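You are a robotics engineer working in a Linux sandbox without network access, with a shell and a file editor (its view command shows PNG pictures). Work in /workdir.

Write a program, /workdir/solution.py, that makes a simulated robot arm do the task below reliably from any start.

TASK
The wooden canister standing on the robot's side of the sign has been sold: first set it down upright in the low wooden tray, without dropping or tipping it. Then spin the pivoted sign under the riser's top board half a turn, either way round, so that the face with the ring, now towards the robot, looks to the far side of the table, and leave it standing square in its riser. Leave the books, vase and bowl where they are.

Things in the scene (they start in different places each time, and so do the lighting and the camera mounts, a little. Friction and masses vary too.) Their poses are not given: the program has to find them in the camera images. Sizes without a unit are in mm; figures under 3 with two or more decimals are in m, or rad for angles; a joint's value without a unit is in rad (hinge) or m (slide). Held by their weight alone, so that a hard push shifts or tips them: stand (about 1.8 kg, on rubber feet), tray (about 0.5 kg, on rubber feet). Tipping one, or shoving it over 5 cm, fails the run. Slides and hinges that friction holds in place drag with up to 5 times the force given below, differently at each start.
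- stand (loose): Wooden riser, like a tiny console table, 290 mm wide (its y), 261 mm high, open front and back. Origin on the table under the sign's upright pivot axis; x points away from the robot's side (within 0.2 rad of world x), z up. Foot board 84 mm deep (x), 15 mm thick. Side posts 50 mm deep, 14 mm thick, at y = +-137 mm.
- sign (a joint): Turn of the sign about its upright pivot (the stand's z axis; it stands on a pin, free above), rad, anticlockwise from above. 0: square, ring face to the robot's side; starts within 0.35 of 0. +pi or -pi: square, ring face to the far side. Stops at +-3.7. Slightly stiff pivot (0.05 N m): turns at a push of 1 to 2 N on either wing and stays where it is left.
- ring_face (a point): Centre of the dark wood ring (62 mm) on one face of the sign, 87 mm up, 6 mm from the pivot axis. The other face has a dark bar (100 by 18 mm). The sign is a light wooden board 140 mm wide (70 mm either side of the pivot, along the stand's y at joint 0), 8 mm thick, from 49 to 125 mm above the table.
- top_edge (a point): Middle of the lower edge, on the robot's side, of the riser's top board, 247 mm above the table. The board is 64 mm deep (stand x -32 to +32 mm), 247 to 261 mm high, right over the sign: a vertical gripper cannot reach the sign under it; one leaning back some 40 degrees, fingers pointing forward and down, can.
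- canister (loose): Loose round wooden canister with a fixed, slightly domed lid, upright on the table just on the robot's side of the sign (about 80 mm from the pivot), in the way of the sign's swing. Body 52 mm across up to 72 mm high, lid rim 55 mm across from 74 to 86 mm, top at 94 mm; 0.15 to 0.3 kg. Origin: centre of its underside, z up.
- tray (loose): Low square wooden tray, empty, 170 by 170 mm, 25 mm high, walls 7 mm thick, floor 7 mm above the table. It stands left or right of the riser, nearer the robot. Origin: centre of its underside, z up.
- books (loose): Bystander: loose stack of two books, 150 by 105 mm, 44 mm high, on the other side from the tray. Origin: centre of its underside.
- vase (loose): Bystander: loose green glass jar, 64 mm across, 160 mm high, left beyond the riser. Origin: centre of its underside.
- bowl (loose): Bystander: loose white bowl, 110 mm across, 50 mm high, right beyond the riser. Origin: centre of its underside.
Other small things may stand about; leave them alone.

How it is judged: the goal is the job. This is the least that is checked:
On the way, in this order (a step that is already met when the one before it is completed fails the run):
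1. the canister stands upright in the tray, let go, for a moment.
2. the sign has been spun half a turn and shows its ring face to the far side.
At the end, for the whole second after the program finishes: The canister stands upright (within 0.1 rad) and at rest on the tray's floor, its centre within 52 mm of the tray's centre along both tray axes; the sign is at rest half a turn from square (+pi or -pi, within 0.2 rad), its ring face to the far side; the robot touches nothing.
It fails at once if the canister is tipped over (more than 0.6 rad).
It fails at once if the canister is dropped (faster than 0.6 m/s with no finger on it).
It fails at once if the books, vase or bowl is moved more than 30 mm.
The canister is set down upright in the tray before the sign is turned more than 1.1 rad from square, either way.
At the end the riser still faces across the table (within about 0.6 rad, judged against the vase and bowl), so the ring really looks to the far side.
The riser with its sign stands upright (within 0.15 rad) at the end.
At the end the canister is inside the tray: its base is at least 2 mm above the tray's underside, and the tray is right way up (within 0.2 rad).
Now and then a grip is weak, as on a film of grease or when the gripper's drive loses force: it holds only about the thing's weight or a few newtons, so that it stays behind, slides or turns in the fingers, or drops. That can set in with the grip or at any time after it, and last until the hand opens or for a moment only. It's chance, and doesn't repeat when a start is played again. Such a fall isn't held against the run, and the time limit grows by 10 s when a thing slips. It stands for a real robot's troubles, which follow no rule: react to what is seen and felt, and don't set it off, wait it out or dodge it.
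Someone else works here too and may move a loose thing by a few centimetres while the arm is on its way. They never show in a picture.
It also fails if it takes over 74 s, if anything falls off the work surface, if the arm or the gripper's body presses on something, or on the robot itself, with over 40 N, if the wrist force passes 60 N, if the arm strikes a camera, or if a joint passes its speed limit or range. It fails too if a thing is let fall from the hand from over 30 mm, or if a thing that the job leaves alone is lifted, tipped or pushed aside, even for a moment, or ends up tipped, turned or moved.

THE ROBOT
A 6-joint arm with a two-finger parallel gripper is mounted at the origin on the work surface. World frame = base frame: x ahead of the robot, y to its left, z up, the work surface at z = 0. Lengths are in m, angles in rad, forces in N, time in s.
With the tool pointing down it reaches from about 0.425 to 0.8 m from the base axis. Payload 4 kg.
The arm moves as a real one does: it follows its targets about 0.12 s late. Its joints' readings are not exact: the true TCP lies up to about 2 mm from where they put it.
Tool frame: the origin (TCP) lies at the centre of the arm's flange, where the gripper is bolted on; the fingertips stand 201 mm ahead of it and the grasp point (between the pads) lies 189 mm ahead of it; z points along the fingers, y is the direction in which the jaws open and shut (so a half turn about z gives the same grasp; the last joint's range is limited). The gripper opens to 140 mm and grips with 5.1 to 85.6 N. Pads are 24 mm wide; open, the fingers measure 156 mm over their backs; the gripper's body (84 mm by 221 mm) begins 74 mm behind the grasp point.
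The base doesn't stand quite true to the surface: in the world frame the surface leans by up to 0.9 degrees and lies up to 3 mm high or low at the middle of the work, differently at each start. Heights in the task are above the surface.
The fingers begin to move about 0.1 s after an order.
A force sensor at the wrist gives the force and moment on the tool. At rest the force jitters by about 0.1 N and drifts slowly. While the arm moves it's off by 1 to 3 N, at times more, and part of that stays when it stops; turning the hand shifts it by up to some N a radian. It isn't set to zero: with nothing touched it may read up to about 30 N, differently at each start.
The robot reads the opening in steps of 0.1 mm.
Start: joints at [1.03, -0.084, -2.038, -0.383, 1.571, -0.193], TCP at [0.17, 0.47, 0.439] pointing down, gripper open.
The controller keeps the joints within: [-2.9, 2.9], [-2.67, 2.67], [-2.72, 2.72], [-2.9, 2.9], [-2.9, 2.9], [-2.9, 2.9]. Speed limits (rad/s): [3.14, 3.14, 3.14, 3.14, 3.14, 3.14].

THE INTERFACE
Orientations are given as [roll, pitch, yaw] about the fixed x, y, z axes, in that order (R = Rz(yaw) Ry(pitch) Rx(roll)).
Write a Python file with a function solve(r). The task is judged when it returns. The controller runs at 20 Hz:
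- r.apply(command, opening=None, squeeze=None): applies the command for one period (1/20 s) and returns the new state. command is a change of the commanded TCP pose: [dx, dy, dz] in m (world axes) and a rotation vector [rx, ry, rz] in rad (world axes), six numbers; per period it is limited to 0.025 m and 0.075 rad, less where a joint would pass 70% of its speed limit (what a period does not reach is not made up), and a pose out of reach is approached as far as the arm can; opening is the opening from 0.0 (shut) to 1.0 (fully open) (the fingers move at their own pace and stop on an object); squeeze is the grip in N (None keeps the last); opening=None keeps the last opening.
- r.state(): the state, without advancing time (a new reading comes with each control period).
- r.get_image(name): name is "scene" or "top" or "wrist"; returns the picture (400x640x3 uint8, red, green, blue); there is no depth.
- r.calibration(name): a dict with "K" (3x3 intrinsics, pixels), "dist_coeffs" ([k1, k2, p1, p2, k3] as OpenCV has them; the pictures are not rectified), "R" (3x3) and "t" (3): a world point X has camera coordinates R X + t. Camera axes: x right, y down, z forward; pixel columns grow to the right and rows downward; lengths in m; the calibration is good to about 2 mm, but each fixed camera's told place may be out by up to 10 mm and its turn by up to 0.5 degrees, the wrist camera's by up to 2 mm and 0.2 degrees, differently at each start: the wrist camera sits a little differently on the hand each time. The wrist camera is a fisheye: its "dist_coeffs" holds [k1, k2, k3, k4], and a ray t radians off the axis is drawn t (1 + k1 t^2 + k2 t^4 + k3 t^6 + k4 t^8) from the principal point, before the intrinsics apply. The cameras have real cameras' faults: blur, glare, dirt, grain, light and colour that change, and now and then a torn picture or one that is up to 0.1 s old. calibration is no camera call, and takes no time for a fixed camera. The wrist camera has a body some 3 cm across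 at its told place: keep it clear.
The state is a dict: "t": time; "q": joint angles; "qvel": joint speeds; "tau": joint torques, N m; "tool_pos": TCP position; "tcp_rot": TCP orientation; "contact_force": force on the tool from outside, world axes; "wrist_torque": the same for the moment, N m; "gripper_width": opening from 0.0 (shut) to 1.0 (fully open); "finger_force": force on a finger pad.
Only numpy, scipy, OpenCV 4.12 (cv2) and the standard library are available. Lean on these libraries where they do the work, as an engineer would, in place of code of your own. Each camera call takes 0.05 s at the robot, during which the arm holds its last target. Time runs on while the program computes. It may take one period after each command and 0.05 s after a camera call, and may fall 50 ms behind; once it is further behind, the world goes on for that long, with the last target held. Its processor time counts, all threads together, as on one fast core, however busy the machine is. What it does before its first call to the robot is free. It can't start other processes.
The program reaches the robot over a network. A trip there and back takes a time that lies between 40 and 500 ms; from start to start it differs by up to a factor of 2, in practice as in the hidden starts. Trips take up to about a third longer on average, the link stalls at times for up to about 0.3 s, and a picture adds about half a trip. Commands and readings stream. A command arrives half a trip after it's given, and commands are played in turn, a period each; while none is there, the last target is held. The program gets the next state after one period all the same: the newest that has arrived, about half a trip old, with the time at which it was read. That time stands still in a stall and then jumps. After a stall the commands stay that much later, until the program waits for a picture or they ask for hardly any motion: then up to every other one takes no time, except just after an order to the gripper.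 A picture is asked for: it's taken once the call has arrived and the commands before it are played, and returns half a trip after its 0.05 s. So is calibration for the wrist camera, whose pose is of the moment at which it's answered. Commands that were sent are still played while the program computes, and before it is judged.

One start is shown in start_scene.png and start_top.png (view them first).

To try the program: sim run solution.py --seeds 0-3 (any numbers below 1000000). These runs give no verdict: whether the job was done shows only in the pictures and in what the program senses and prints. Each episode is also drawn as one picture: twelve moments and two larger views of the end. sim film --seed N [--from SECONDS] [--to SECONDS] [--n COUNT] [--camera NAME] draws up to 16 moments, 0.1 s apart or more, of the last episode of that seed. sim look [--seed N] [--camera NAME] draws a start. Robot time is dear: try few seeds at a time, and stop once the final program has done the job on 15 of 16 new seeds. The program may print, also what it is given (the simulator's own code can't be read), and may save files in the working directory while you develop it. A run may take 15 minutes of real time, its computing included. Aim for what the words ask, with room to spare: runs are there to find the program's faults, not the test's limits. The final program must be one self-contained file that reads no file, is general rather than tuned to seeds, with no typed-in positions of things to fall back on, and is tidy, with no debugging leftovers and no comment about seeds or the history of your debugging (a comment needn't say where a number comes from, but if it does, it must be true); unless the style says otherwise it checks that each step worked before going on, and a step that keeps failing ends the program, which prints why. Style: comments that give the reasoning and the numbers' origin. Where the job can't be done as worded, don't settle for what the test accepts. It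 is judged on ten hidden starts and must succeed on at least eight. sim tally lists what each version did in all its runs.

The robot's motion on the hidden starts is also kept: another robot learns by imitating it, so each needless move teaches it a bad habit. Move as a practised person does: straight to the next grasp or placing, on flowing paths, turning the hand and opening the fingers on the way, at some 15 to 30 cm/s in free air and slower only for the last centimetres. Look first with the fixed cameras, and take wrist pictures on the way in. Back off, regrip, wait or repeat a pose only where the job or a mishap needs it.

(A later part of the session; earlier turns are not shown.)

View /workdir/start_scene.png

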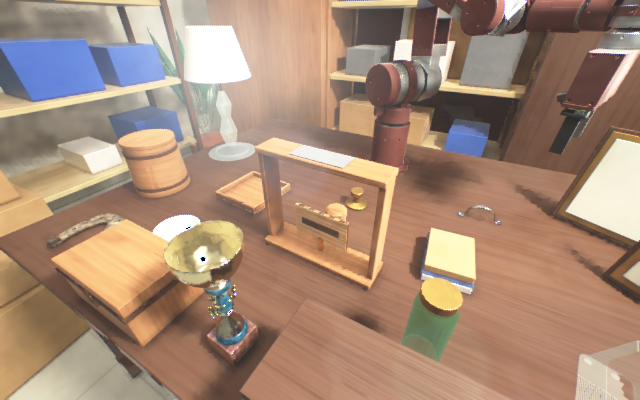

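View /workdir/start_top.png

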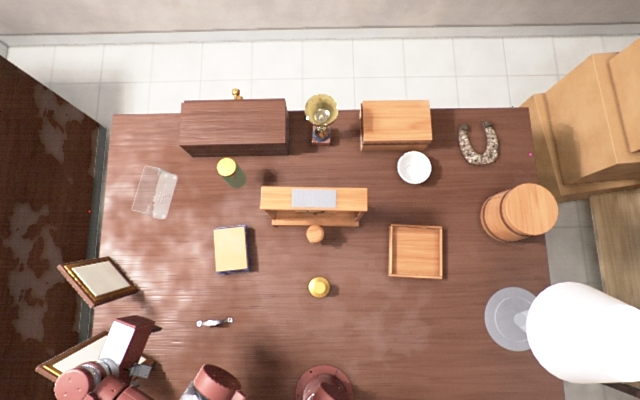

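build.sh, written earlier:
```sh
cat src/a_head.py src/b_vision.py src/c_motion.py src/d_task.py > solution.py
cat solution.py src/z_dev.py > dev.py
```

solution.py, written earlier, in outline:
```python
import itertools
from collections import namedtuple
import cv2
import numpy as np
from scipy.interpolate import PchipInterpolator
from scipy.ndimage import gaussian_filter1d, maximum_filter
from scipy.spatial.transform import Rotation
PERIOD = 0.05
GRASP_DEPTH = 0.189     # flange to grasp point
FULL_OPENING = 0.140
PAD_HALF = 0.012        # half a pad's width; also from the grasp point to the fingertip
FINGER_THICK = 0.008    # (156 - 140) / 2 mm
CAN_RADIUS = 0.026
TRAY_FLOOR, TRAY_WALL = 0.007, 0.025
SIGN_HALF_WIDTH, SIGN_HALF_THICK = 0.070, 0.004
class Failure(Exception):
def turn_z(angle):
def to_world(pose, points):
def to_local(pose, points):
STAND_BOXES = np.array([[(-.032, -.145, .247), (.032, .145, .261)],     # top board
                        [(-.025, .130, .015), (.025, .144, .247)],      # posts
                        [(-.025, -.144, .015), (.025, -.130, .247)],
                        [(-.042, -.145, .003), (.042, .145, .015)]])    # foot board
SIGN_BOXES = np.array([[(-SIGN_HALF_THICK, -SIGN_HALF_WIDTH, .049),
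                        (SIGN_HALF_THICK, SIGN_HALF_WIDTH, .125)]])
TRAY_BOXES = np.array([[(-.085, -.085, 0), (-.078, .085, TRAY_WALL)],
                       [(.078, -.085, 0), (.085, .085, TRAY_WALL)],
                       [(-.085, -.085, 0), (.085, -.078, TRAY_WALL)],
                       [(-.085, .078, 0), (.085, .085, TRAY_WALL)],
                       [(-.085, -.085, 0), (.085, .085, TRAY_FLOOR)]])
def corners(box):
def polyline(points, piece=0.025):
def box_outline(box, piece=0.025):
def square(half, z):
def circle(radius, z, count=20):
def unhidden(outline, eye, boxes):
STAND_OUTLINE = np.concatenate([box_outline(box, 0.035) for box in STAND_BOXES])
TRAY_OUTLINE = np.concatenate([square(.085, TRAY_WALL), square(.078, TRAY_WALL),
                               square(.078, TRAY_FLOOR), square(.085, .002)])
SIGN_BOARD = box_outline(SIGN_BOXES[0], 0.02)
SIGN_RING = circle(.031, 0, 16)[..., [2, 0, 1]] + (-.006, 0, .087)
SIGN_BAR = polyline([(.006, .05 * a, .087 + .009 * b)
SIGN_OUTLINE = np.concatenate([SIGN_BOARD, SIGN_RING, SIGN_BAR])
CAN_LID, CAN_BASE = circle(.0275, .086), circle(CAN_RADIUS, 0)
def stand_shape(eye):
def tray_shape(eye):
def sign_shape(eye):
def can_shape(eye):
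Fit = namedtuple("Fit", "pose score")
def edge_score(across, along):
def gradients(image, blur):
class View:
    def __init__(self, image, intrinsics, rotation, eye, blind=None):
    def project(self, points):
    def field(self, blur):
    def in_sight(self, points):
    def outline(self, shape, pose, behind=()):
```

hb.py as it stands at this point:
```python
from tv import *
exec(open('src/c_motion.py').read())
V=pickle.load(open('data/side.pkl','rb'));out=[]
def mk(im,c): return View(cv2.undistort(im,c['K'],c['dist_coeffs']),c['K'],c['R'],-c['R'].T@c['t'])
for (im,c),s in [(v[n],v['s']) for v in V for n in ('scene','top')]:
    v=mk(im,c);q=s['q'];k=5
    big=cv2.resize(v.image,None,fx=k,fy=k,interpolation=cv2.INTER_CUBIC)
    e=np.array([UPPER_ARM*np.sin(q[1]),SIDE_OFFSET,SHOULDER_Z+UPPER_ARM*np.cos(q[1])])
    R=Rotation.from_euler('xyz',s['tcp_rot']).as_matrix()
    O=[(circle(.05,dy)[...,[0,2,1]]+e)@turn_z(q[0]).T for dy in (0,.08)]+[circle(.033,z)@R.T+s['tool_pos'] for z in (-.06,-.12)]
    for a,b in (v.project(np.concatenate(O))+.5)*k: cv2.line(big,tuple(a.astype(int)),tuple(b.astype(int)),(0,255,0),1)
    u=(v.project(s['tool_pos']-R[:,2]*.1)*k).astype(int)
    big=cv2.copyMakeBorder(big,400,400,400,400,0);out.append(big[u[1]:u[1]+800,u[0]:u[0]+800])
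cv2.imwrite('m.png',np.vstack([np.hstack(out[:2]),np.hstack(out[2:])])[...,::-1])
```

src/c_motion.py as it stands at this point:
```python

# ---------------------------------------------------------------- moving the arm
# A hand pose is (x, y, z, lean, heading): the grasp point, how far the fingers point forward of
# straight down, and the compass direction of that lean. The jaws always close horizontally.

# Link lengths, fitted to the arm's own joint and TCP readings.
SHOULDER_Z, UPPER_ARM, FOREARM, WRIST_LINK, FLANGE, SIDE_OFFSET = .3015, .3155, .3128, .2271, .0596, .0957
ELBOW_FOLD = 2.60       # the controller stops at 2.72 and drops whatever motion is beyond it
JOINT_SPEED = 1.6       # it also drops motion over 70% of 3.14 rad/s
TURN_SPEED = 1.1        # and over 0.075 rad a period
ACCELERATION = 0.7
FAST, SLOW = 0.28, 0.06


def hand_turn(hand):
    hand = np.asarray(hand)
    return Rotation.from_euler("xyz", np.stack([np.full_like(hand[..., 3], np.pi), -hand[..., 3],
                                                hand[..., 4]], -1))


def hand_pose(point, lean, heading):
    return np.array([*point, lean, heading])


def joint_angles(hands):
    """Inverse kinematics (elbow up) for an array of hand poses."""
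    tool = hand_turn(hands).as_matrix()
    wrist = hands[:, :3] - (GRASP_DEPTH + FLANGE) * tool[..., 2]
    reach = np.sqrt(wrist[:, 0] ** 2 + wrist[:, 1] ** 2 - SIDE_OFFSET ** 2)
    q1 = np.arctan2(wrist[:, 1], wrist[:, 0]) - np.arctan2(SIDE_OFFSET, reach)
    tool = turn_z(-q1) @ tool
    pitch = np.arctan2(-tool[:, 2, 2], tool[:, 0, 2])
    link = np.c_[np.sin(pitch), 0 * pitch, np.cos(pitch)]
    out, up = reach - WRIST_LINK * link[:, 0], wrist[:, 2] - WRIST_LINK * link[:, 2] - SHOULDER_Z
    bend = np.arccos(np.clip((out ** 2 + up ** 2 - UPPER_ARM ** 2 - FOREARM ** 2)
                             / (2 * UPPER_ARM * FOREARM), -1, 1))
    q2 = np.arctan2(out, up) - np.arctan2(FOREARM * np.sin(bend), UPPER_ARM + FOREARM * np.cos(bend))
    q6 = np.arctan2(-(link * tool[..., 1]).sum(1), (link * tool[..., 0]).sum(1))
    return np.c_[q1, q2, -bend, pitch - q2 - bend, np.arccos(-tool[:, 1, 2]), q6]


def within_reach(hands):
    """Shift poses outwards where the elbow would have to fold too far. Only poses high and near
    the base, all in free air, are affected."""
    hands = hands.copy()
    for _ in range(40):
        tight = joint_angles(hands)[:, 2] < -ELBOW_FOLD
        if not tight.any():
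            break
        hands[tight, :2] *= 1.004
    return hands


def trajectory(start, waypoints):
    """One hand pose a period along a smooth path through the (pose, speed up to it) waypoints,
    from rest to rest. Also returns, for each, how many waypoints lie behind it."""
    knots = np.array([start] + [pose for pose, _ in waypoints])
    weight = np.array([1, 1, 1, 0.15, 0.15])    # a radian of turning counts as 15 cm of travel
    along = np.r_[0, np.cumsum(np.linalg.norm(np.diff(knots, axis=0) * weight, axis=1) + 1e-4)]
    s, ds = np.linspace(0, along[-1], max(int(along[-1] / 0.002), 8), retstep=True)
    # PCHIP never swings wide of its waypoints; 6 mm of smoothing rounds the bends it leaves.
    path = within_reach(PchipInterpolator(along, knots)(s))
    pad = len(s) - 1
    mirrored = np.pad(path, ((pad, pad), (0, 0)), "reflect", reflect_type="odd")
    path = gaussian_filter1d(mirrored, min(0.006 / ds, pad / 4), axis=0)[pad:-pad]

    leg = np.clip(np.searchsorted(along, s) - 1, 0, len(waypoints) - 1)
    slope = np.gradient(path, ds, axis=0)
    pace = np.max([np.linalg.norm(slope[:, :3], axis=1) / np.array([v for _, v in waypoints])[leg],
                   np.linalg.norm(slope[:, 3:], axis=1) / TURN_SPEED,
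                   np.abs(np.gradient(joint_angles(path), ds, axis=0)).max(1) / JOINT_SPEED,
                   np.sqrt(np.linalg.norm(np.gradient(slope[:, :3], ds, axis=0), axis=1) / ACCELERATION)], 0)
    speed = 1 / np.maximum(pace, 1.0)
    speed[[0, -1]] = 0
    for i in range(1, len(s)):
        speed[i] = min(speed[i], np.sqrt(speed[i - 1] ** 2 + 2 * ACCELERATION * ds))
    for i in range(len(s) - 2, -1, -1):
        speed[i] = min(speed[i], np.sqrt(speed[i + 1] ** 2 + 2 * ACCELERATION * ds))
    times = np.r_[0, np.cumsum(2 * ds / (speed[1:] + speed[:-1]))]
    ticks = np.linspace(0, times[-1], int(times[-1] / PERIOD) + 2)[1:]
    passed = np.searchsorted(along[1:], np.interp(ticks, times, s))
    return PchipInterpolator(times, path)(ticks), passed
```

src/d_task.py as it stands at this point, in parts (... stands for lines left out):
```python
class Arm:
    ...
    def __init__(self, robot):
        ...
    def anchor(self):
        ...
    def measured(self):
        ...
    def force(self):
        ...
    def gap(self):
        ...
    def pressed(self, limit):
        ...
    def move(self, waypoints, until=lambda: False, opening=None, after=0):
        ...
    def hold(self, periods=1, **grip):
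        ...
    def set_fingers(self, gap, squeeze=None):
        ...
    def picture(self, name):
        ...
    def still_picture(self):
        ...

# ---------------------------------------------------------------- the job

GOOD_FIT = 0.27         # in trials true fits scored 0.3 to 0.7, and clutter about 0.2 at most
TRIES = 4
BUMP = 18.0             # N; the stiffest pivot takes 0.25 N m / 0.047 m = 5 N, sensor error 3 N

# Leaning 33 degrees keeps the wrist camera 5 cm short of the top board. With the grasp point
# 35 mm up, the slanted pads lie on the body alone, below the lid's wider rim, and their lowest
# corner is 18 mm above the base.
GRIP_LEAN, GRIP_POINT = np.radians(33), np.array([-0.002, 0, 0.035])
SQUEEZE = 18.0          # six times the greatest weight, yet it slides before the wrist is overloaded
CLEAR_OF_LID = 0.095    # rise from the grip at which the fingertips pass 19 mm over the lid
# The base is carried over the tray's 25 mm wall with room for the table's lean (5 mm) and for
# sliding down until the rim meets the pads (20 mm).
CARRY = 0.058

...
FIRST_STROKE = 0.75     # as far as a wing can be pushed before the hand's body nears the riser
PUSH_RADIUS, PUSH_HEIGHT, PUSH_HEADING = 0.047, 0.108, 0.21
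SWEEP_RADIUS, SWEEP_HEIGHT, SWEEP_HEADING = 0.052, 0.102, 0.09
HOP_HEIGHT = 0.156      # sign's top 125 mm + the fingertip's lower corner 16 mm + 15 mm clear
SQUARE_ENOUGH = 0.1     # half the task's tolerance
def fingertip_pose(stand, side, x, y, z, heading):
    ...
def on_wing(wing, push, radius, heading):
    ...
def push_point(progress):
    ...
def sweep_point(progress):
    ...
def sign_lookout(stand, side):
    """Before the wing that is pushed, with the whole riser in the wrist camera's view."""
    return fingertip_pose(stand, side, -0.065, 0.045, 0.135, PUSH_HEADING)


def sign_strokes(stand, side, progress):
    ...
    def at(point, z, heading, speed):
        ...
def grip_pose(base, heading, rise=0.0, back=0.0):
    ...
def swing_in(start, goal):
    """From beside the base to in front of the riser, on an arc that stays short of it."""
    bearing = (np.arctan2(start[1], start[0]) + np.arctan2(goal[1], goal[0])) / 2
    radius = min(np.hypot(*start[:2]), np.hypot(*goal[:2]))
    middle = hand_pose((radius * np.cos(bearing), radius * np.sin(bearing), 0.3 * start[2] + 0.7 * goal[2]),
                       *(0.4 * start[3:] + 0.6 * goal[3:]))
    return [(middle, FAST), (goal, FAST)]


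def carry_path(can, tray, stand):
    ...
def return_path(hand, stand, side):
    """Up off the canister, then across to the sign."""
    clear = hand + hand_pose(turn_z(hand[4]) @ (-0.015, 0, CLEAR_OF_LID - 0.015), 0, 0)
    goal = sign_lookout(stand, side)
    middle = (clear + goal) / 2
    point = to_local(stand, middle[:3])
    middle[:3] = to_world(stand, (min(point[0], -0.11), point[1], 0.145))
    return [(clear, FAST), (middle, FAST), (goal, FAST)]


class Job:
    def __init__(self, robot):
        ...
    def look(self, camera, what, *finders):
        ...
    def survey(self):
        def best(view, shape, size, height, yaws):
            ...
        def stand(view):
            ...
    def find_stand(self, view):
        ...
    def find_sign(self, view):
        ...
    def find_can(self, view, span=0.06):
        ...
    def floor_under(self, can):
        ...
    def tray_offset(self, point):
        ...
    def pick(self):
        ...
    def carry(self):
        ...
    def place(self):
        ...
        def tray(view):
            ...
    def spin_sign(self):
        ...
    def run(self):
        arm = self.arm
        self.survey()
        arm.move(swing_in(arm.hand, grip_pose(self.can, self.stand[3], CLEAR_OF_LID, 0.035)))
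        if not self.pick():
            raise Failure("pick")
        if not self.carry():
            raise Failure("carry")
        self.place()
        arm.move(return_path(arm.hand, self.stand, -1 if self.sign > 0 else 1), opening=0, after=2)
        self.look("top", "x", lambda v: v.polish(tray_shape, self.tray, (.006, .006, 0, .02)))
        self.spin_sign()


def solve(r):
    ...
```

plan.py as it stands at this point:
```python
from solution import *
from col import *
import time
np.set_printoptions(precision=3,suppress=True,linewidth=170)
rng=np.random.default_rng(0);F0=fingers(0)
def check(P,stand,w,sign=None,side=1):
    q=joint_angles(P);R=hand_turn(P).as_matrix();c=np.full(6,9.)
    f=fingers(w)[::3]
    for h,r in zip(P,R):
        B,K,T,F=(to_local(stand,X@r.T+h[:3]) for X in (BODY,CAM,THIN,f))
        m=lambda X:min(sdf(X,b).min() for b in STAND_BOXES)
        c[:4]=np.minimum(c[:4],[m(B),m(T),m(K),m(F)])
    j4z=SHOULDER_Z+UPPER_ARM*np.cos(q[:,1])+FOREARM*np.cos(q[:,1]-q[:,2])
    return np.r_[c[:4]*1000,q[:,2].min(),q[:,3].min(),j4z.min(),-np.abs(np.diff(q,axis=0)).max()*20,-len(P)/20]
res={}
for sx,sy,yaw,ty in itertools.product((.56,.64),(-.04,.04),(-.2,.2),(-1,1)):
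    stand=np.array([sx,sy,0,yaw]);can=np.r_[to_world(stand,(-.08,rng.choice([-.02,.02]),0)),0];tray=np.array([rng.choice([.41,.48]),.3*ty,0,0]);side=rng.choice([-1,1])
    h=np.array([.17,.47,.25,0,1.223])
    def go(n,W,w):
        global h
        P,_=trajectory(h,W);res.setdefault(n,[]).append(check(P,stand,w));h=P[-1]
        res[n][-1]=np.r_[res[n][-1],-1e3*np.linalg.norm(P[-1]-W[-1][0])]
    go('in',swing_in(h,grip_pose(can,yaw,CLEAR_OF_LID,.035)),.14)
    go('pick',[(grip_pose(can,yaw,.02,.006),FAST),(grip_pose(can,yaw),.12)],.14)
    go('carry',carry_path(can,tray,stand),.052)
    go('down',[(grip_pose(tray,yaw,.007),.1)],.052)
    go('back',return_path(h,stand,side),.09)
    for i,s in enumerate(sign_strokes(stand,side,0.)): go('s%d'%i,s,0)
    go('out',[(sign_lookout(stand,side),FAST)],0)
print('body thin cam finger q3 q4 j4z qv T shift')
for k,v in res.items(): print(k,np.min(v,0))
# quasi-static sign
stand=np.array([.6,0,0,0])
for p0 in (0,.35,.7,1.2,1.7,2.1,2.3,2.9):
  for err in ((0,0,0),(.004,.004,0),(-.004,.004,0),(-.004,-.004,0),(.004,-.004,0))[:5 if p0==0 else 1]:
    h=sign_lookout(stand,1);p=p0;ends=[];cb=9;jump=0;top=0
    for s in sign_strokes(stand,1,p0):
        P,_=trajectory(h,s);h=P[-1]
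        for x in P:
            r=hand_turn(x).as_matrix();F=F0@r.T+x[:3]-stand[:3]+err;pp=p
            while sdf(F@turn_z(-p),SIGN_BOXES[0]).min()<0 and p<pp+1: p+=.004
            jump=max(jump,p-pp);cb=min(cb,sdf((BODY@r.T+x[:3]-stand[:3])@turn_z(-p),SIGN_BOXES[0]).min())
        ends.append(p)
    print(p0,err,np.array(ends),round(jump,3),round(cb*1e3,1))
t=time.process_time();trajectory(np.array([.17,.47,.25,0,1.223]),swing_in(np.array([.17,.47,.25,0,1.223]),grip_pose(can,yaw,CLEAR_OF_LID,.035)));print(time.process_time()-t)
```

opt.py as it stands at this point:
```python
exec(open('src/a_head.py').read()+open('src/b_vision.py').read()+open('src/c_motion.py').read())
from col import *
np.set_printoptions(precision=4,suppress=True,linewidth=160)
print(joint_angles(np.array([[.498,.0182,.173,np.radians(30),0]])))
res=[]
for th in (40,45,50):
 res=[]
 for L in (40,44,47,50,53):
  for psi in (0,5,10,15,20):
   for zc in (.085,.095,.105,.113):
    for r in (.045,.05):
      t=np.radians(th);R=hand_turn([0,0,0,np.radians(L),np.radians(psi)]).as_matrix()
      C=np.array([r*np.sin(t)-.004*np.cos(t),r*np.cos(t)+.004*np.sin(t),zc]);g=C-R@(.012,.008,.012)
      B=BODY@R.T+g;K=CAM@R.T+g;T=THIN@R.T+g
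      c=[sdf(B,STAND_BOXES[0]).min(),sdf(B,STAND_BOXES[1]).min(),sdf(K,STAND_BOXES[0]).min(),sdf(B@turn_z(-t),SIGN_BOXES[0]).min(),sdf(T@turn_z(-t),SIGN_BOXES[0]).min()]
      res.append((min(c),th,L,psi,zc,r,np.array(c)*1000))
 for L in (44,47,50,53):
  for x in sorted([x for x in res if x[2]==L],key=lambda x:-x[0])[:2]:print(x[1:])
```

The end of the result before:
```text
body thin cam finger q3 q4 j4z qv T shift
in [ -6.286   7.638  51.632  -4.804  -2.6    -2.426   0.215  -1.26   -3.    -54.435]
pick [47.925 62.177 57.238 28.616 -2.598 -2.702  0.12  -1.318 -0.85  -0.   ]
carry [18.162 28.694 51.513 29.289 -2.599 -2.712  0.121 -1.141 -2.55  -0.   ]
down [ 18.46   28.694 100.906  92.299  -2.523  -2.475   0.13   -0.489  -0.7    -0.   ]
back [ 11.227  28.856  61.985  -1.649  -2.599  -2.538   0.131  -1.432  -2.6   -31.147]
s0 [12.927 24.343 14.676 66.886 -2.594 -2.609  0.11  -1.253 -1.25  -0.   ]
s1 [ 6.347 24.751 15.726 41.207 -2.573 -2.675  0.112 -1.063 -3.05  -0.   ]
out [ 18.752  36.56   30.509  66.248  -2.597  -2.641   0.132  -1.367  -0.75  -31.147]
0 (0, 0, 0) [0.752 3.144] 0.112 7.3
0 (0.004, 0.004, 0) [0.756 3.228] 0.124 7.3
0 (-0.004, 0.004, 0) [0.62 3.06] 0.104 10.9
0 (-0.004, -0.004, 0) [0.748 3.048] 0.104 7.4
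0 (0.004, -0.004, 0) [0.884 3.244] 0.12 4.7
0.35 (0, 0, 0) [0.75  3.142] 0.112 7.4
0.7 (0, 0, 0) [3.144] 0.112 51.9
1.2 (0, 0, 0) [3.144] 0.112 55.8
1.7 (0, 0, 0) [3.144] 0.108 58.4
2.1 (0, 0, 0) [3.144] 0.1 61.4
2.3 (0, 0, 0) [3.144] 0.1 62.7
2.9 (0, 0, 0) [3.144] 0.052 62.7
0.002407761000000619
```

```bash
cd /workdir; python3 - <<'E'
import re
s=open('src/c_motion.py').read()
s=s.replace("ELBOW_FOLD = 2.60","ELBOW_FOLD = 2.66");open('src/c_motion.py','w').write(s)
s=open('src/d_task.py').read()
s=s.replace('''    """From beside the base to in front of the riser, on an arc that stays short of it."""''','''    """From beside the base to in front of the riser, on an arc that stays short of it. The hand
    leans late, because leaning this near the base would fold the elbow to its limit."""''')
s=s.replace("*(0.4 * start[3:] + 0.6 * goal[3:]))","0.25 * goal[3], 0.4 * start[4] + 0.6 * goal[4])")
s=s.replace("-0.065, 0.045, 0.135, PUSH_HEADING","-0.06, 0.045, 0.15, PUSH_HEADING")
s=s.replace("point[1], 0.145))","point[1], 0.13))").replace("CLEAR_OF_LID, 0.035","CLEAR_OF_LID, 0.025")
open('src/d_task.py','w').write(s)
E
sed -i 's/CLEAR_OF_LID,.035/CLEAR_OF_LID,.025/' plan.py; sh build.sh; OMP_NUM_THREADS=1 python3 plan.py | head -14
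```

```text
body thin cam finger q3 q4 j4z qv T shift
in [  5.308  20.56   54.986  31.871  -2.66   -2.537   0.215  -1.582  -2.9   -26.043]
pick [62.079 76.925 65.4   28.616 -2.657 -2.701  0.12  -1.309 -0.8   -0.   ]
carry [18.163 28.694 51.446 29.274 -2.659 -2.86   0.121 -1.237 -2.5   -0.   ]
down [ 18.46   28.694 100.906  92.299  -2.523  -2.475   0.13   -0.489  -0.7    -0.   ]
back [ 18.569  28.854  69.638  23.87   -2.658  -2.633   0.131  -1.453  -2.6   -13.52 ]
s0 [12.927 24.343 14.676 67.447 -2.653 -2.609  0.11  -1.339 -1.3   -0.   ]
s1 [ 6.347 24.751 15.726 41.207 -2.573 -2.675  0.112 -1.063 -3.05  -0.   ]
out [ 20.056  36.476  30.536  66.962  -2.657  -2.641   0.132  -1.295  -0.75  -13.52 ]
0 (0, 0, 0) [0.752 3.144] 0.112 7.3
0 (0.004, 0.004, 0) [0.756 3.228] 0.124 7.3
0 (-0.004, 0.004, 0) [0.62 3.06] 0.104 10.9
0 (-0.004, -0.004, 0) [0.748 3.048] 0.104 7.4
0 (0.004, -0.004, 0) [0.884 3.244] 0.12 4.7
```

```bash
cd /workdir; python3 - <<'E'
s=open('src/c_motion.py').read()
a=s.index("def within_reach");b=s.index("def trajectory")
s=s[:a]+'''def within_reach(hands):
    """Near the base the arm folds up tight. Where the elbow would fold too far, shift the pose
    outwards (only high poses, in free air, need it); where the wrist would, lean a little less."""
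    hands = hands.copy()
    for _ in range(60):
        q = joint_angles(hands)
        elbow, wrist = q[:, 2] < -ELBOW_FOLD, q[:, 3] < -WRIST_FOLD
        if not (elbow | wrist).any():
            break
        hands[elbow, :2] *= 1.003
        hands[wrist, 3] -= 0.004
    return hands


'''+s[b:]
s=s.replace("JOINT_SPEED =","WRIST_FOLD = 2.72       # it stops at 2.9; this leaves some 4 cm between wrist and elbow\nJOINT_SPEED =",1)
open('src/c_motion.py','w').write(s)
s=open('src/d_task.py').read()
s=s.replace("np.radians(33)","np.radians(30)").replace("Leaning 33","Leaning 30")
open('src/d_task.py','w').write(s)
E
sh build.sh; OMP_NUM_THREADS=1 python3 plan.py | head -9; sim run dev.py --seeds 0-1
```

```text
body thin cam finger q3 q4 j4z qv T shift
in [  3.424  19.5    53.802  31.847  -2.66   -2.351   0.232  -1.588  -2.85  -25.1  ]
pick [57.627 73.081 56.29  28.301 -2.659 -2.598  0.137 -1.364 -0.8   -0.   ]
carry [15.537 25.615 42.516 28.933 -2.659 -2.652  0.138 -1.115 -2.55  -0.   ]
down [ 16.792  25.615 100.711  92.322  -2.524  -2.378   0.146  -0.494  -0.7    -0.   ]
back [ 16.866  25.768  64.691  22.561  -2.659  -2.547   0.148  -1.433  -2.6   -13.037]
s0 [12.927 24.343 14.676 67.831 -2.655 -2.609  0.11  -1.342 -1.3   -0.   ]
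s1 [ 6.347 24.751 15.726 41.207 -2.573 -2.675  0.112 -1.063 -3.05  -0.   ]
out [ 20.468  36.476  30.536  67.336  -2.657  -2.641   0.132  -1.295  -0.75  -13.037]
seed 0: ran (19.25 s, 0.42 s of it while the program computed)
  peaks (forces smoothed over 0.04 s; joint_speed as a share of its limit): {'wrist_N': 13.19, 'joint_speed': 0.4}
  printed:
     0.33 top   stand      [ 0.6164 -0.0188  0.     -0.195 ] 0.49 77ms
     0.41 top   <lambda>   [ 0.4651 -0.3084  0.     -0.31  ] 0.56 70ms
     3.46 wrist find_stand [ 6.078e-01 -1.920e-02  5.000e-04 -1.988e-01] 0.46 70ms
     3.46 wrist find_sign  [ 6.078e-01 -1.920e-02  5.000e-04 -8.250e-02] 0.54 22ms
     3.46 wrist find_can   [ 0.5309  0.0129 -0.004   0.    ] 0.42 9ms
     7.72 wrist tray       [ 0.4595 -0.3103  0.001  -0.2975] 0.51 76ms
    11.75 top   <lambda>   [ 0.4655 -0.3073  0.001  -0.3125] 0.52 14ms
    12.14 wrist find_stand [ 0.6071 -0.0185  0.0015 -0.1988] 0.53 45ms
    12.21 wrist find_sign  [ 0.6071 -0.0185  0.0015 -0.1013] 0.52 21ms
    17.82 wrist find_stand [ 0.6067 -0.0203  0.0015 -0.195 ] 0.51 45ms
    17.89 wrist find_sign  [ 6.0670e-01 -2.0300e-02  1.5000e-03  2.8528e+00] 0.46 23ms
    Done: the canister is in the tray and the ring faces the far side.
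    /workdir/logs/12737_19583.pkl
seed 1: ran (18.81 s, 0.39 s of it while the program computed)
  peaks (forces smoothed over 0.04 s; joint_speed as a share of its limit): {'wrist_N': 18.48, 'joint_speed': 0.43}
  printed:
     0.30 top   stand      [0.5966 0.0495 0.     0.18  ] 0.50 84ms
     0.38 top   <lambda>   [0.4368 0.3045 0.     0.02  ] 0.63 68ms
     3.40 wrist find_stand [0.6022 0.0364 0.001  0.1875] 0.41 71ms
     3.40 wrist find_sign  [0.6022 0.0364 0.001  0.5277] 0.47 21ms
     3.40 wrist find_can   [ 0.521   0.0186 -0.0028  0.    ] 0.57 8ms
     7.48 wrist tray       [0.443  0.2914 0.     0.02  ] 0.53 76ms
    11.45 top   <lambda>   [0.437  0.3049 0.     0.02  ] 0.56 11ms
    11.93 wrist find_stand [ 0.6019  0.0379 -0.001   0.1762] 0.44 48ms
    11.93 wrist find_sign  [ 0.6019  0.0379 -0.001   0.5052] 0.57 19ms
    17.46 wrist find_stand [0.6015 0.0364 0.001  0.18  ] 0.42 51ms
    17.46 wrist find_sign  [6.0150e-01 3.6400e-02 1.0000e-03 3.2803e+00] 0.46 26ms
    Done: the canister is in the tray and the ring faces the far side.
    /workdir/logs/40400_19581.pkl
seed 0 drawn, picture: /workdir/pics/film_19_0.png
seed 1 drawn, picture: /workdir/pics/film_19_1.png
2 run
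```

View /workdir/pics/film_19_0.png

```bash
cd /workdir; cat > show.py <<'E'
import sys,pickle
from solution import *
def draw(v,items,k=1):
    im=np.clip(v.image*(120/max(v.image.mean(),40)),0,255).astype('u1') if v.blind is not None else v.image.copy()
    if v.blind is not None: im[v.blind]=im[v.blind]//2+np.uint8([0,0,60])
    im=cv2.resize(im,None,fx=k,fy=k,interpolation=cv2.INTER_CUBIC)
    for sh,p in items:
        for a,b in (v.project(to_world(p,v.outline(sh,p)))+.5)*k-.5:
            a,b=a+(b-a)*.3,a+(b-a)*.7
            cv2.line(im,tuple((a*16).astype(int)),tuple((b*16).astype(int)),(0,255,0),1,cv2.LINE_AA,4)
    return im
def load(f):
    d=pickle.load(open(f,'rb'));C=Cameras(d['cal']['top'][0],*d['cal']['wrist'])
    d['C']=C;d['V']=[C.top_view(im) if n=='top' else C.wrist_view(im,s) for n,im,s in d['pics']];return d
def trace(d,t0=0,t1=99,step=2):
    f0=d['log'][0][2]['contact_force']
    for c,o,s in d['log'][::step]:
        if t0<=s['t']<=t1:
            R=Rotation.from_euler('xyz',s['tcp_rot']);g=s['tool_pos']+R.apply([0,0,.189])
            print('%5.2f'%s['t'],np.round(g*1e3,1),np.round(s['contact_force']-f0,1),'gap %.1f ff %.1f'%(s['gripper_width']*140,s['finger_force']),o if o is not None else '')
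if __name__=='__main__':
    out=[]
    for f in sys.argv[1:]:
        d=load(f)
        for i,v in enumerate(d['V']):
            if i==0: continue
            it=[(stand_shape if 'stand' in n else sign_shape if 'sign' in n else can_shape if 'can' in n or 'held' in n else tray_shape,p) for j,n,p,s in d['fits'] if j==i]
            im=draw(v,it)
            out.append(im if v.blind is not None else cv2.resize(im[140:320,130:510],(760,360)))
    if len(out)%2: out.append(out[0]*0)
    cv2.imwrite('m.png',np.vstack([np.hstack(out[i:i+2]) for i in range(0,len(out),2)])[...,::-1])
E
python3 show.py logs/*.pkl; python3 -c "
from show import *
import glob
trace(load(glob.glob('logs/40400*')[0]),3.3,18,2)"
```

View /workdir/m.png

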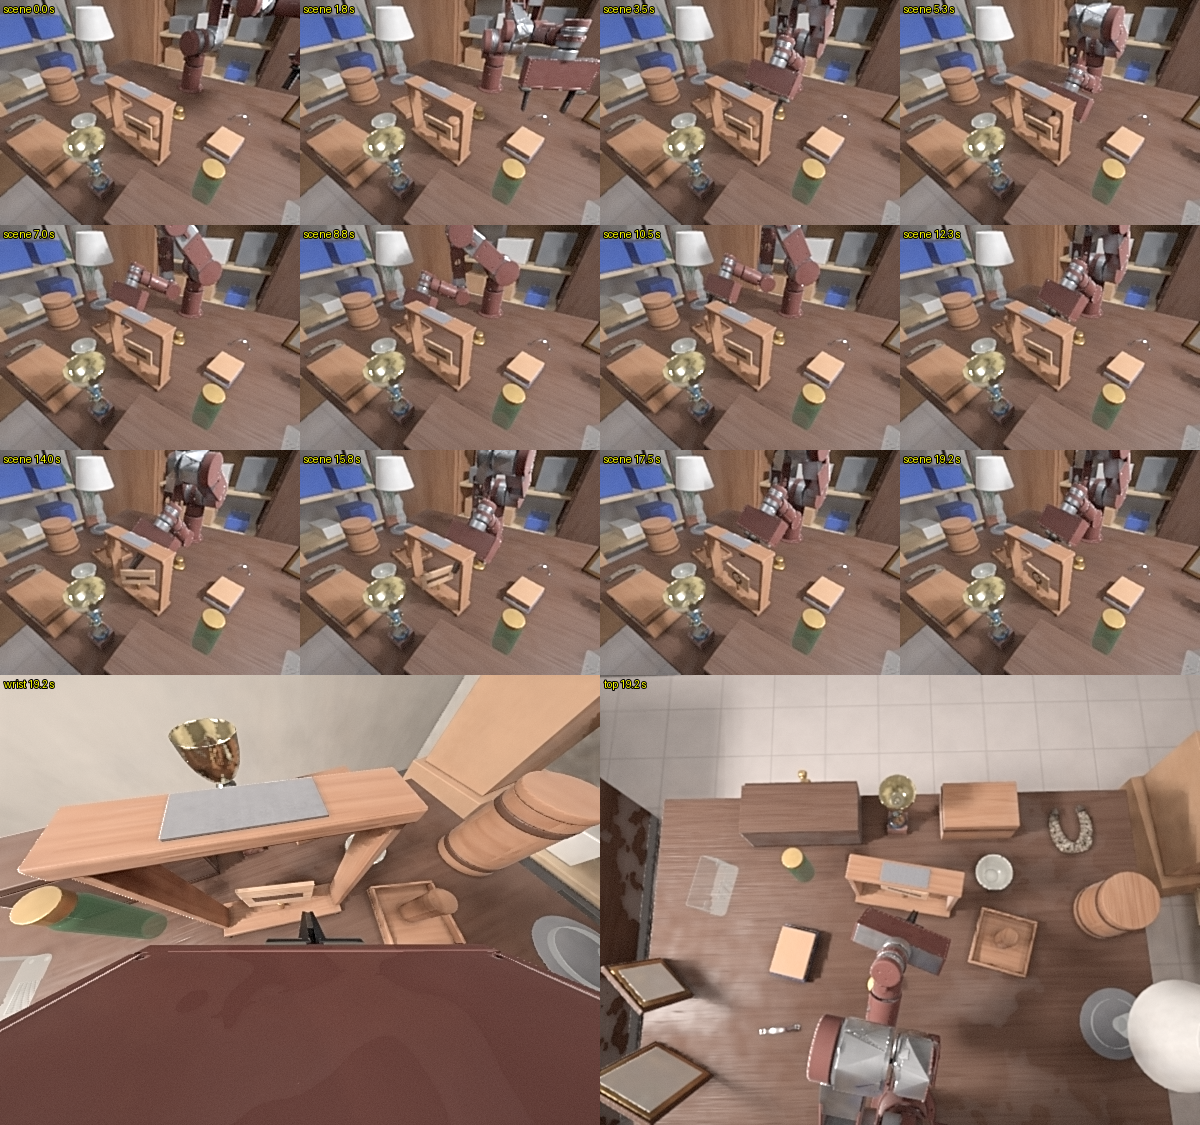

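```text
 3.42 [492.7  29.6 137.5] [-1.2  0.2 -0.1] gap 140.0 ff 0.0 
 3.55 [492.5  29.8 137.5] [-1.2  0.2 -0.4] gap 140.0 ff 0.0 
 3.65 [492.5  30.3 136.9] [-1.6  0.3 -0.4] gap 140.0 ff 0.0 
 3.74 [493.5  29.1 132.9] [-0.8  0.4  0.8] gap 140.0 ff 0.0 
 3.84 [496.2  26.2 122.4] [-1.9  0.6  0.3] gap 140.0 ff 0.0 
 3.95 [500.8  22.2 103.9] [-3.6 -0.7 -2.3] gap 140.0 ff 0.0 
 4.04 [505.5  19.3  83.5] [-1.3  0.6 -0.8] gap 140.0 ff 0.0 
 4.13 [509.4  18.1  65.4] [-0.8  0.4 -0.9] gap 140.0 ff 0.0 
 4.25 [513.6  17.8  49.7] [-1.3 -1.2 -1. ] gap 140.0 ff 0.0 
 4.35 [516.3  18.2  39.8] [-0.7 -0.4 -0.6] gap 140.0 ff 0.0 
 4.44 [517.5  18.6  35.5] [-1.3 -0.4 -0.9] gap 140.0 ff 0.0 
 4.55 [518.3  18.7  35.6] [-0.9 -0.2  0. ] gap 129.5 ff 0.0 
 4.62 [518.3  18.8  35.6] [-1.2 -0.3 -0.5] gap 114.1 ff 0.0 
 4.75 [518.3  18.8  35.6] [-1.3  0.  -0.4] gap 86.6 ff 0.0 
 4.84 [518.4  18.8  35.7] [-1.3 -0.2 -0.3] gap 66.3 ff 0.0 
 4.94 [518.4  18.6  35.6] [-1.3 -0.3 -0.2] gap 51.0 ff 18.0 
 5.03 [518.4  18.7  35.7] [-1.6 -0.1 -0.4] gap 51.0 ff 18.0 
 5.12 [518.4  18.6  35.6] [-1.6 -0.2 -0.3] gap 51.0 ff 18.0 
 5.25 [518.4  18.6  35.7] [-1.5 -0.  -2.2] gap 51.0 ff 18.0 
 5.34 [518.1  18.6  37.4] [-1.8 -0.7 -3.8] gap 51.0 ff 18.0 
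 5.44 [518.1  18.7  45.1] [-1.  -0.1 -3. ] gap 51.0 ff 18.0 
 5.55 [518.2  18.7  55.2] [-0.5 -0.4 -2.1] gap 51.0 ff 18.0 
 5.65 [517.9  18.7  64.1] [-0.6 -0.1 -3.5] gap 51.0 ff 18.0 
 5.75 [517.1  20.   73.2] [-1.1  0.3 -3.1] gap 51.0 ff 18.0 
 5.85 [515.2  26.8  82.4] [-1.1 -1.8 -2.9] gap 51.0 ff 18.0 
 5.95 [511.9  41.4  91.1] [-2.5  0.1 -1.6] gap 51.0 ff 18.0 
 6.03 [507.9  54.3  93.9] [-0.9 -2.  -1. ] gap 51.0 ff 18.0 
 6.12 [501.3  71.2  95.2] [-0.1 -0.3 -2.1] gap 51.0 ff 18.0 
 6.24 [487.6  98.3  94.7] [-1.7  1.1 -1.4] gap 51.0 ff 18.0 
 6.35 [473.9 124.8  94.2] [-2.6 -0.4 -3.4] gap 51.0 ff 18.0 
 6.44 [464.  148.   93.7] [-0.6  0.1 -2.5] gap 51.0 ff 18.0 
 6.54 [455.6 174.3  93.4] [-1.7  0.8 -2.4] gap 51.0 ff 18.0 
 6.62 [449.9 196.5  92.9] [-0.8 -0.3 -3.3] gap 51.0 ff 18.0 
 6.74 [443.  227.9  92.7] [-1.6 -2.  -1.2] gap 51.0 ff 18.0 
 6.84 [438.2 254.5  92.6] [-1.8  1.7 -4.9] gap 51.0 ff 18.0 
 6.94 [435.1 277.   92.7] [-2.5  1.6 -2.1] gap 51.0 ff 18.0 
 7.04 [433.5 293.1  92.8] [-1.   1.5 -2.8] gap 51.0 ff 18.0 
 7.14 [433.1 302.   92.8] [-1.7  1.7 -2.3] gap 51.0 ff 18.0 
 7.53 [434.2 304.2  92.6] [-1.7 -0.3 -2.6] gap 51.0 ff 18.0 
 7.62 [434.3 304.2  92.7] [-1.6 -0.1 -2.6] gap 51.0 ff 18.0 
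 7.74 [434.7 304.   92.1] [-2.1  0.1 -1.1] gap 51.0 ff 18.0 
 7.83 [437.1 300.6  88.5] [-2.7  1.2 -0.1] gap 51.0 ff 18.0 
 7.92 [440.  294.6  79.6] [-1.3 -1.7 -1.5] gap 51.0 ff 18.0 
 8.04 [441.2 291.5  67.4] [-2.1 -0.  -3.2] gap 51.0 ff 18.0 
 8.12 [441.4 291.2  60. ] [-0.7 -0.2 -2.4] gap 51.0 ff 18.0 
 8.22 [441.2 291.2  51.6] [-1.7  0.2 -3.7] gap 51.0 ff 18.0 
 8.34 [441.1 291.3  47.4] [-1.3 -0.6 -2.8] gap 51.0 ff 18.0 
 8.42 [441.4 291.4  46.6] [-1.3 -0.2 -1.8] gap 51.0 ff 18.0 
 8.54 [441.5 291.5  44.4] [-1.6  0.2 -2.7] gap 51.0 ff 18.0 
 8.61 [441.7 291.6  43.6] [-2.3 -0.2  1.3] gap 51.0 ff 18.0 
 8.73 [442.8 292.   43.5] [-3.8 -1.2 10.3] gap 51.0 ff 18.0 0.6785714285714285
 8.83 [443.7 292.2  43.4] [-4.8 -1.4 16. ] gap 51.0 ff 18.0 
 8.93 [443.8 292.6  42.2] [-1.3  0.7  4.3] gap 51.9 ff 0.0 
 9.04 [441.9 291.9  37.8] [-0.6  0.5  0.6] gap 71.6 ff 0.0 
 9.14 [441.7 291.7  37.4] [-1.3 -0.1  0.4] gap 90.4 ff 0.0 
 9.23 [441.6 291.6  37.2] [-1.3 -0.3 -0.4] gap 94.4 ff 0.0 
 9.33 [441.5 291.6  37.2] [-1.2  0.  -0.2] gap 94.9 ff 0.0 
 9.44 [439.9 290.9  39.3] [-1.4 -0.1 -1.2] gap 94.9 ff 0.0 
 9.54 [437.1 290.9  50.4] [-1.2  0.4 -1.4] gap 94.9 ff 0.0 
 9.63 [433.5 290.7  68.3] [-2.3 -0.5 -1.3] gap 94.9 ff 0.0 
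 9.74 [429.9 290.7  94.3] [-0.8 -0.4  1.9] gap 94.9 ff 0.0 
 9.83 [427.9 290.1 109.5] [-1.1 -0.5  1.5] gap 94.9 ff 0.0 
 9.94 [426.7 288.7 118. ] [-1.8  0.5 -0.1] gap 94.9 ff 0.0 
10.04 [427.6 282.7 120.3] [-0.5  0.8  0.1] gap 94.9 ff 0.0 
10.13 [430.7 270.8 122.1] [-0.8  0.9 -0.2] gap 94.9 ff 0.0 
10.23 [437.1 249.7 124.6] [-1.2  0.3  2.3] gap 94.9 ff 0.0 
10.34 [445.4 221.1 126. ] [ 0.  -1.6  0.2] gap 94.9 ff 0.0 
10.43 [452.7 196.4 127. ] [-1.5 -0.1  1.2] gap 94.9 ff 0.0 
10.51 [458.8 176.3 127.9] [-0.1 -1.9 -1.2] gap 94.9 ff 0.0 
10.63 [469.3 143.  130. ] [-1.  -0.6 -2.1] gap 94.9 ff 0.0 
10.73 [478.3 116.7 132.7] [-2.2 -0.3 -0.5] gap 86.0 ff 0.0 
10.83 [487.4  90.7 135.6] [-3.8  2.3  0.7] gap 65.6 ff 0.0 
10.94 [498.3  62.9 139.4] [-1.2  1.8  1.6] gap 41.7 ff 0.0 
11.03 [508.   39.6 142.9] [-2.9 -1.3  1.1] gap 21.3 ff 0.0 
11.14 [518.8  14.5 147.1] [-1.2 -0.4 -1. ] gap 3.0 ff 0.0 
11.22 [ 5.254e+02 -3.000e-01  1.497e+02] [-1.4  0.4  0. ] gap 0.6 ff 0.0 
11.55 [534.5 -17.6 153.3] [-1.5  0.  -0.2] gap 0.5 ff 0.0 
11.65 [534.7 -17.7 153.4] [-1.6 -0.1 -0.5] gap 0.5 ff 0.0 
12.03 [535.  -17.8 153.7] [-1.4 -0.2 -0.4] gap 0.5 ff 0.0 
12.13 [535.5 -17.9 153.9] [-1.9  0.1 -0.3] gap 0.5 ff 0.0 
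12.22 [537.9 -18.1 152. ] [-2.6  0.4  1.7] gap 0.5 ff 0.0 
12.31 [542.8 -17.5 146.3] [-1.7 -0.1  0.3] gap 0.5 ff 0.0 
12.43 [555.6 -15.7 132.4] [-2.4 -0.9  1.2] gap 0.5 ff 0.0 
12.53 [570.  -13.2 119. ] [-2.1  0.1 -0.3] gap 0.5 ff 0.0 
12.62 [582.1 -10.7 110.9] [-1.1  0.  -0.9] gap 0.5 ff 0.0 
12.72 [589.3  -9.3 108.1] [-2.2 -0.9  0.4] gap 0.5 ff 0.0 
12.81 [595.   -8.3 107.3] [-1.8  0.2 -0.6] gap 0.5 ff 0.0 
12.92 [601.2  -6.9 106.6] [-2.9 -0.4  0.5] gap 0.5 ff 0.8 
13.03 [607.1  -4.1 106.3] [-4.3  0.3 -0.1] gap 0.5 ff 0.7 
13.12 [612.2  -1.3 106.2] [-3.   0.8 -0.2] gap 0.5 ff 0.7 
13.22 [615.2   1.  106. ] [-2.3 -0.2 -0.1] gap 0.5 ff 0.6 
13.33 [615.8   1.4 106.2] [-2.4 -0.1 -1.2] gap 0.5 ff 0.5 
13.42 [614.2   1.6 107.9] [-1.3 -0.5 -1.9] gap 0.5 ff 0.0 
13.53 [607.6   2.3 115.9] [-1.2 -0.3 -3. ] gap 0.5 ff 0.0 
13.63 [596.8   3.8 130.5] [-0.9 -0.7 -0.9] gap 0.5 ff 0.0 
13.73 [586.1   6.7 143.3] [-1.7 -0.2  0.6] gap 0.5 ff 0.0 
13.82 [577.5  11.5 148.9] [-0.3 -1.7 -1.8] gap 0.5 ff 0.0 
13.93 [567.4  26.4 153.3] [-1.7 -1.6 -0.3] gap 0.5 ff 0.0 
14.02 [560.   45.7 156.9] [-1.8 -1.6 -0.9] gap 0.5 ff 0.0 
14.12 [554.2  68.2 158. ] [-1.  -0.5 -0.2] gap 0.5 ff 0.0 
14.22 [550.5  89.6 153.8] [-2.4  0.4  2.3] gap 0.5 ff 0.0 
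14.32 [549.  102.8 146.9] [-2.5  1.4  0.4] gap 0.5 ff 0.0 
14.43 [550.2 108.8 138.5] [-1.8  0.2  0.7] gap 0.5 ff 0.0 
14.53 [553.4 111.5 122.4] [-1.7  1.1 -2.2] gap 0.5 ff 0.0 
14.62 [554.2 111.2 112.1] [-1.   0.9 -1.3] gap 0.5 ff 0.0 
14.73 [553.7 107.3 107.7] [-2.1  0.2 -0.8] gap 0.5 ff 0.0 
14.82 [552.9 102.  106.4] [-1.  -0.3 -0.3] gap 0.5 ff 0.0 
14.92 [550.8  96.6 104.4] [-1.6  0.3 -1. ] gap 0.5 ff 0.0 
15.03 [547.8  90.  103.6] [-1.  -0.5 -0.6] gap 0.5 ff 0.0 
15.12 [542.5  82.  103.4] [-3.3  2.1 -0.2] gap 0.5 ff 1.1 
15.22 [537.2  71.7 103.6] [-5.   3.  -1.4] gap 0.5 ff 1.4 
15.32 [534.4  58.9 104.1] [-2.6  0.7 -1.6] gap 0.5 ff 0.7 
15.42 [533.2  47.8 104.4] [-1.4  0.4  0.1] gap 0.5 ff 0.5 
15.52 [533.   35.7 104.6] [-1.3  1.7  0.1] gap 0.5 ff 0.5 
15.63 [534.5  22.1 104.2] [-2.4  0.8 -0.3] gap 0.5 ff 0.5 
15.73 [538.7  11.4 103.8] [-1.8  1.8 -1.5] gap 0.5 ff 0.5 
15.83 [545.4   2.3 104.4] [-2.   0.4 -1.3] gap 0.5 ff 0.5 
15.93 [553.5  -5.  103.8] [-1.5  1.1  0.1] gap 0.5 ff 0.5 
16.03 [564.4 -11.7 103.1] [-3.   0.3 -0.2] gap 0.5 ff 0.5 
16.12 [573.5 -15.1 102.3] [-2.7 -0.2 -1. ] gap 0.5 ff 0.5 
16.23 [580.8 -16.2 101.7] [-3.2  0.9 -0.1] gap 0.5 ff 0.5 
16.33 [586.7 -16.8 101.4] [-2.3  0.6  0. ] gap 0.5 ff 0.6 
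16.43 [588.9 -16.7 101.2] [-2.7  0.4 -0.4] gap 0.5 ff 0.6 
16.52 [588.9 -16.6 101.4] [-1.6 -0.  -1.8] gap 0.5 ff 0.2 
16.63 [585.6 -16.7 104.6] [-0.8 -0.1 -1.5] gap 0.5 ff 0.0 
16.73 [578.8 -16.6 110.7] [-0.9  1.  -1.6] gap 0.5 ff 0.0 
16.83 [566.2 -16.8 122.4] [-0.5  0.7 -2.7] gap 0.5 ff 0.0 
16.93 [553.1 -16.5 135.9] [-1.1  0.1  1.5] gap 0.5 ff 0.0 
17.01 [545.1 -16.4 144.1] [-1.6 -0.2  0.7] gap 0.5 ff 0.0 
17.13 [536.9 -16.4 152.2] [-2.4  0.8  0.3] gap 0.5 ff 0.0
```

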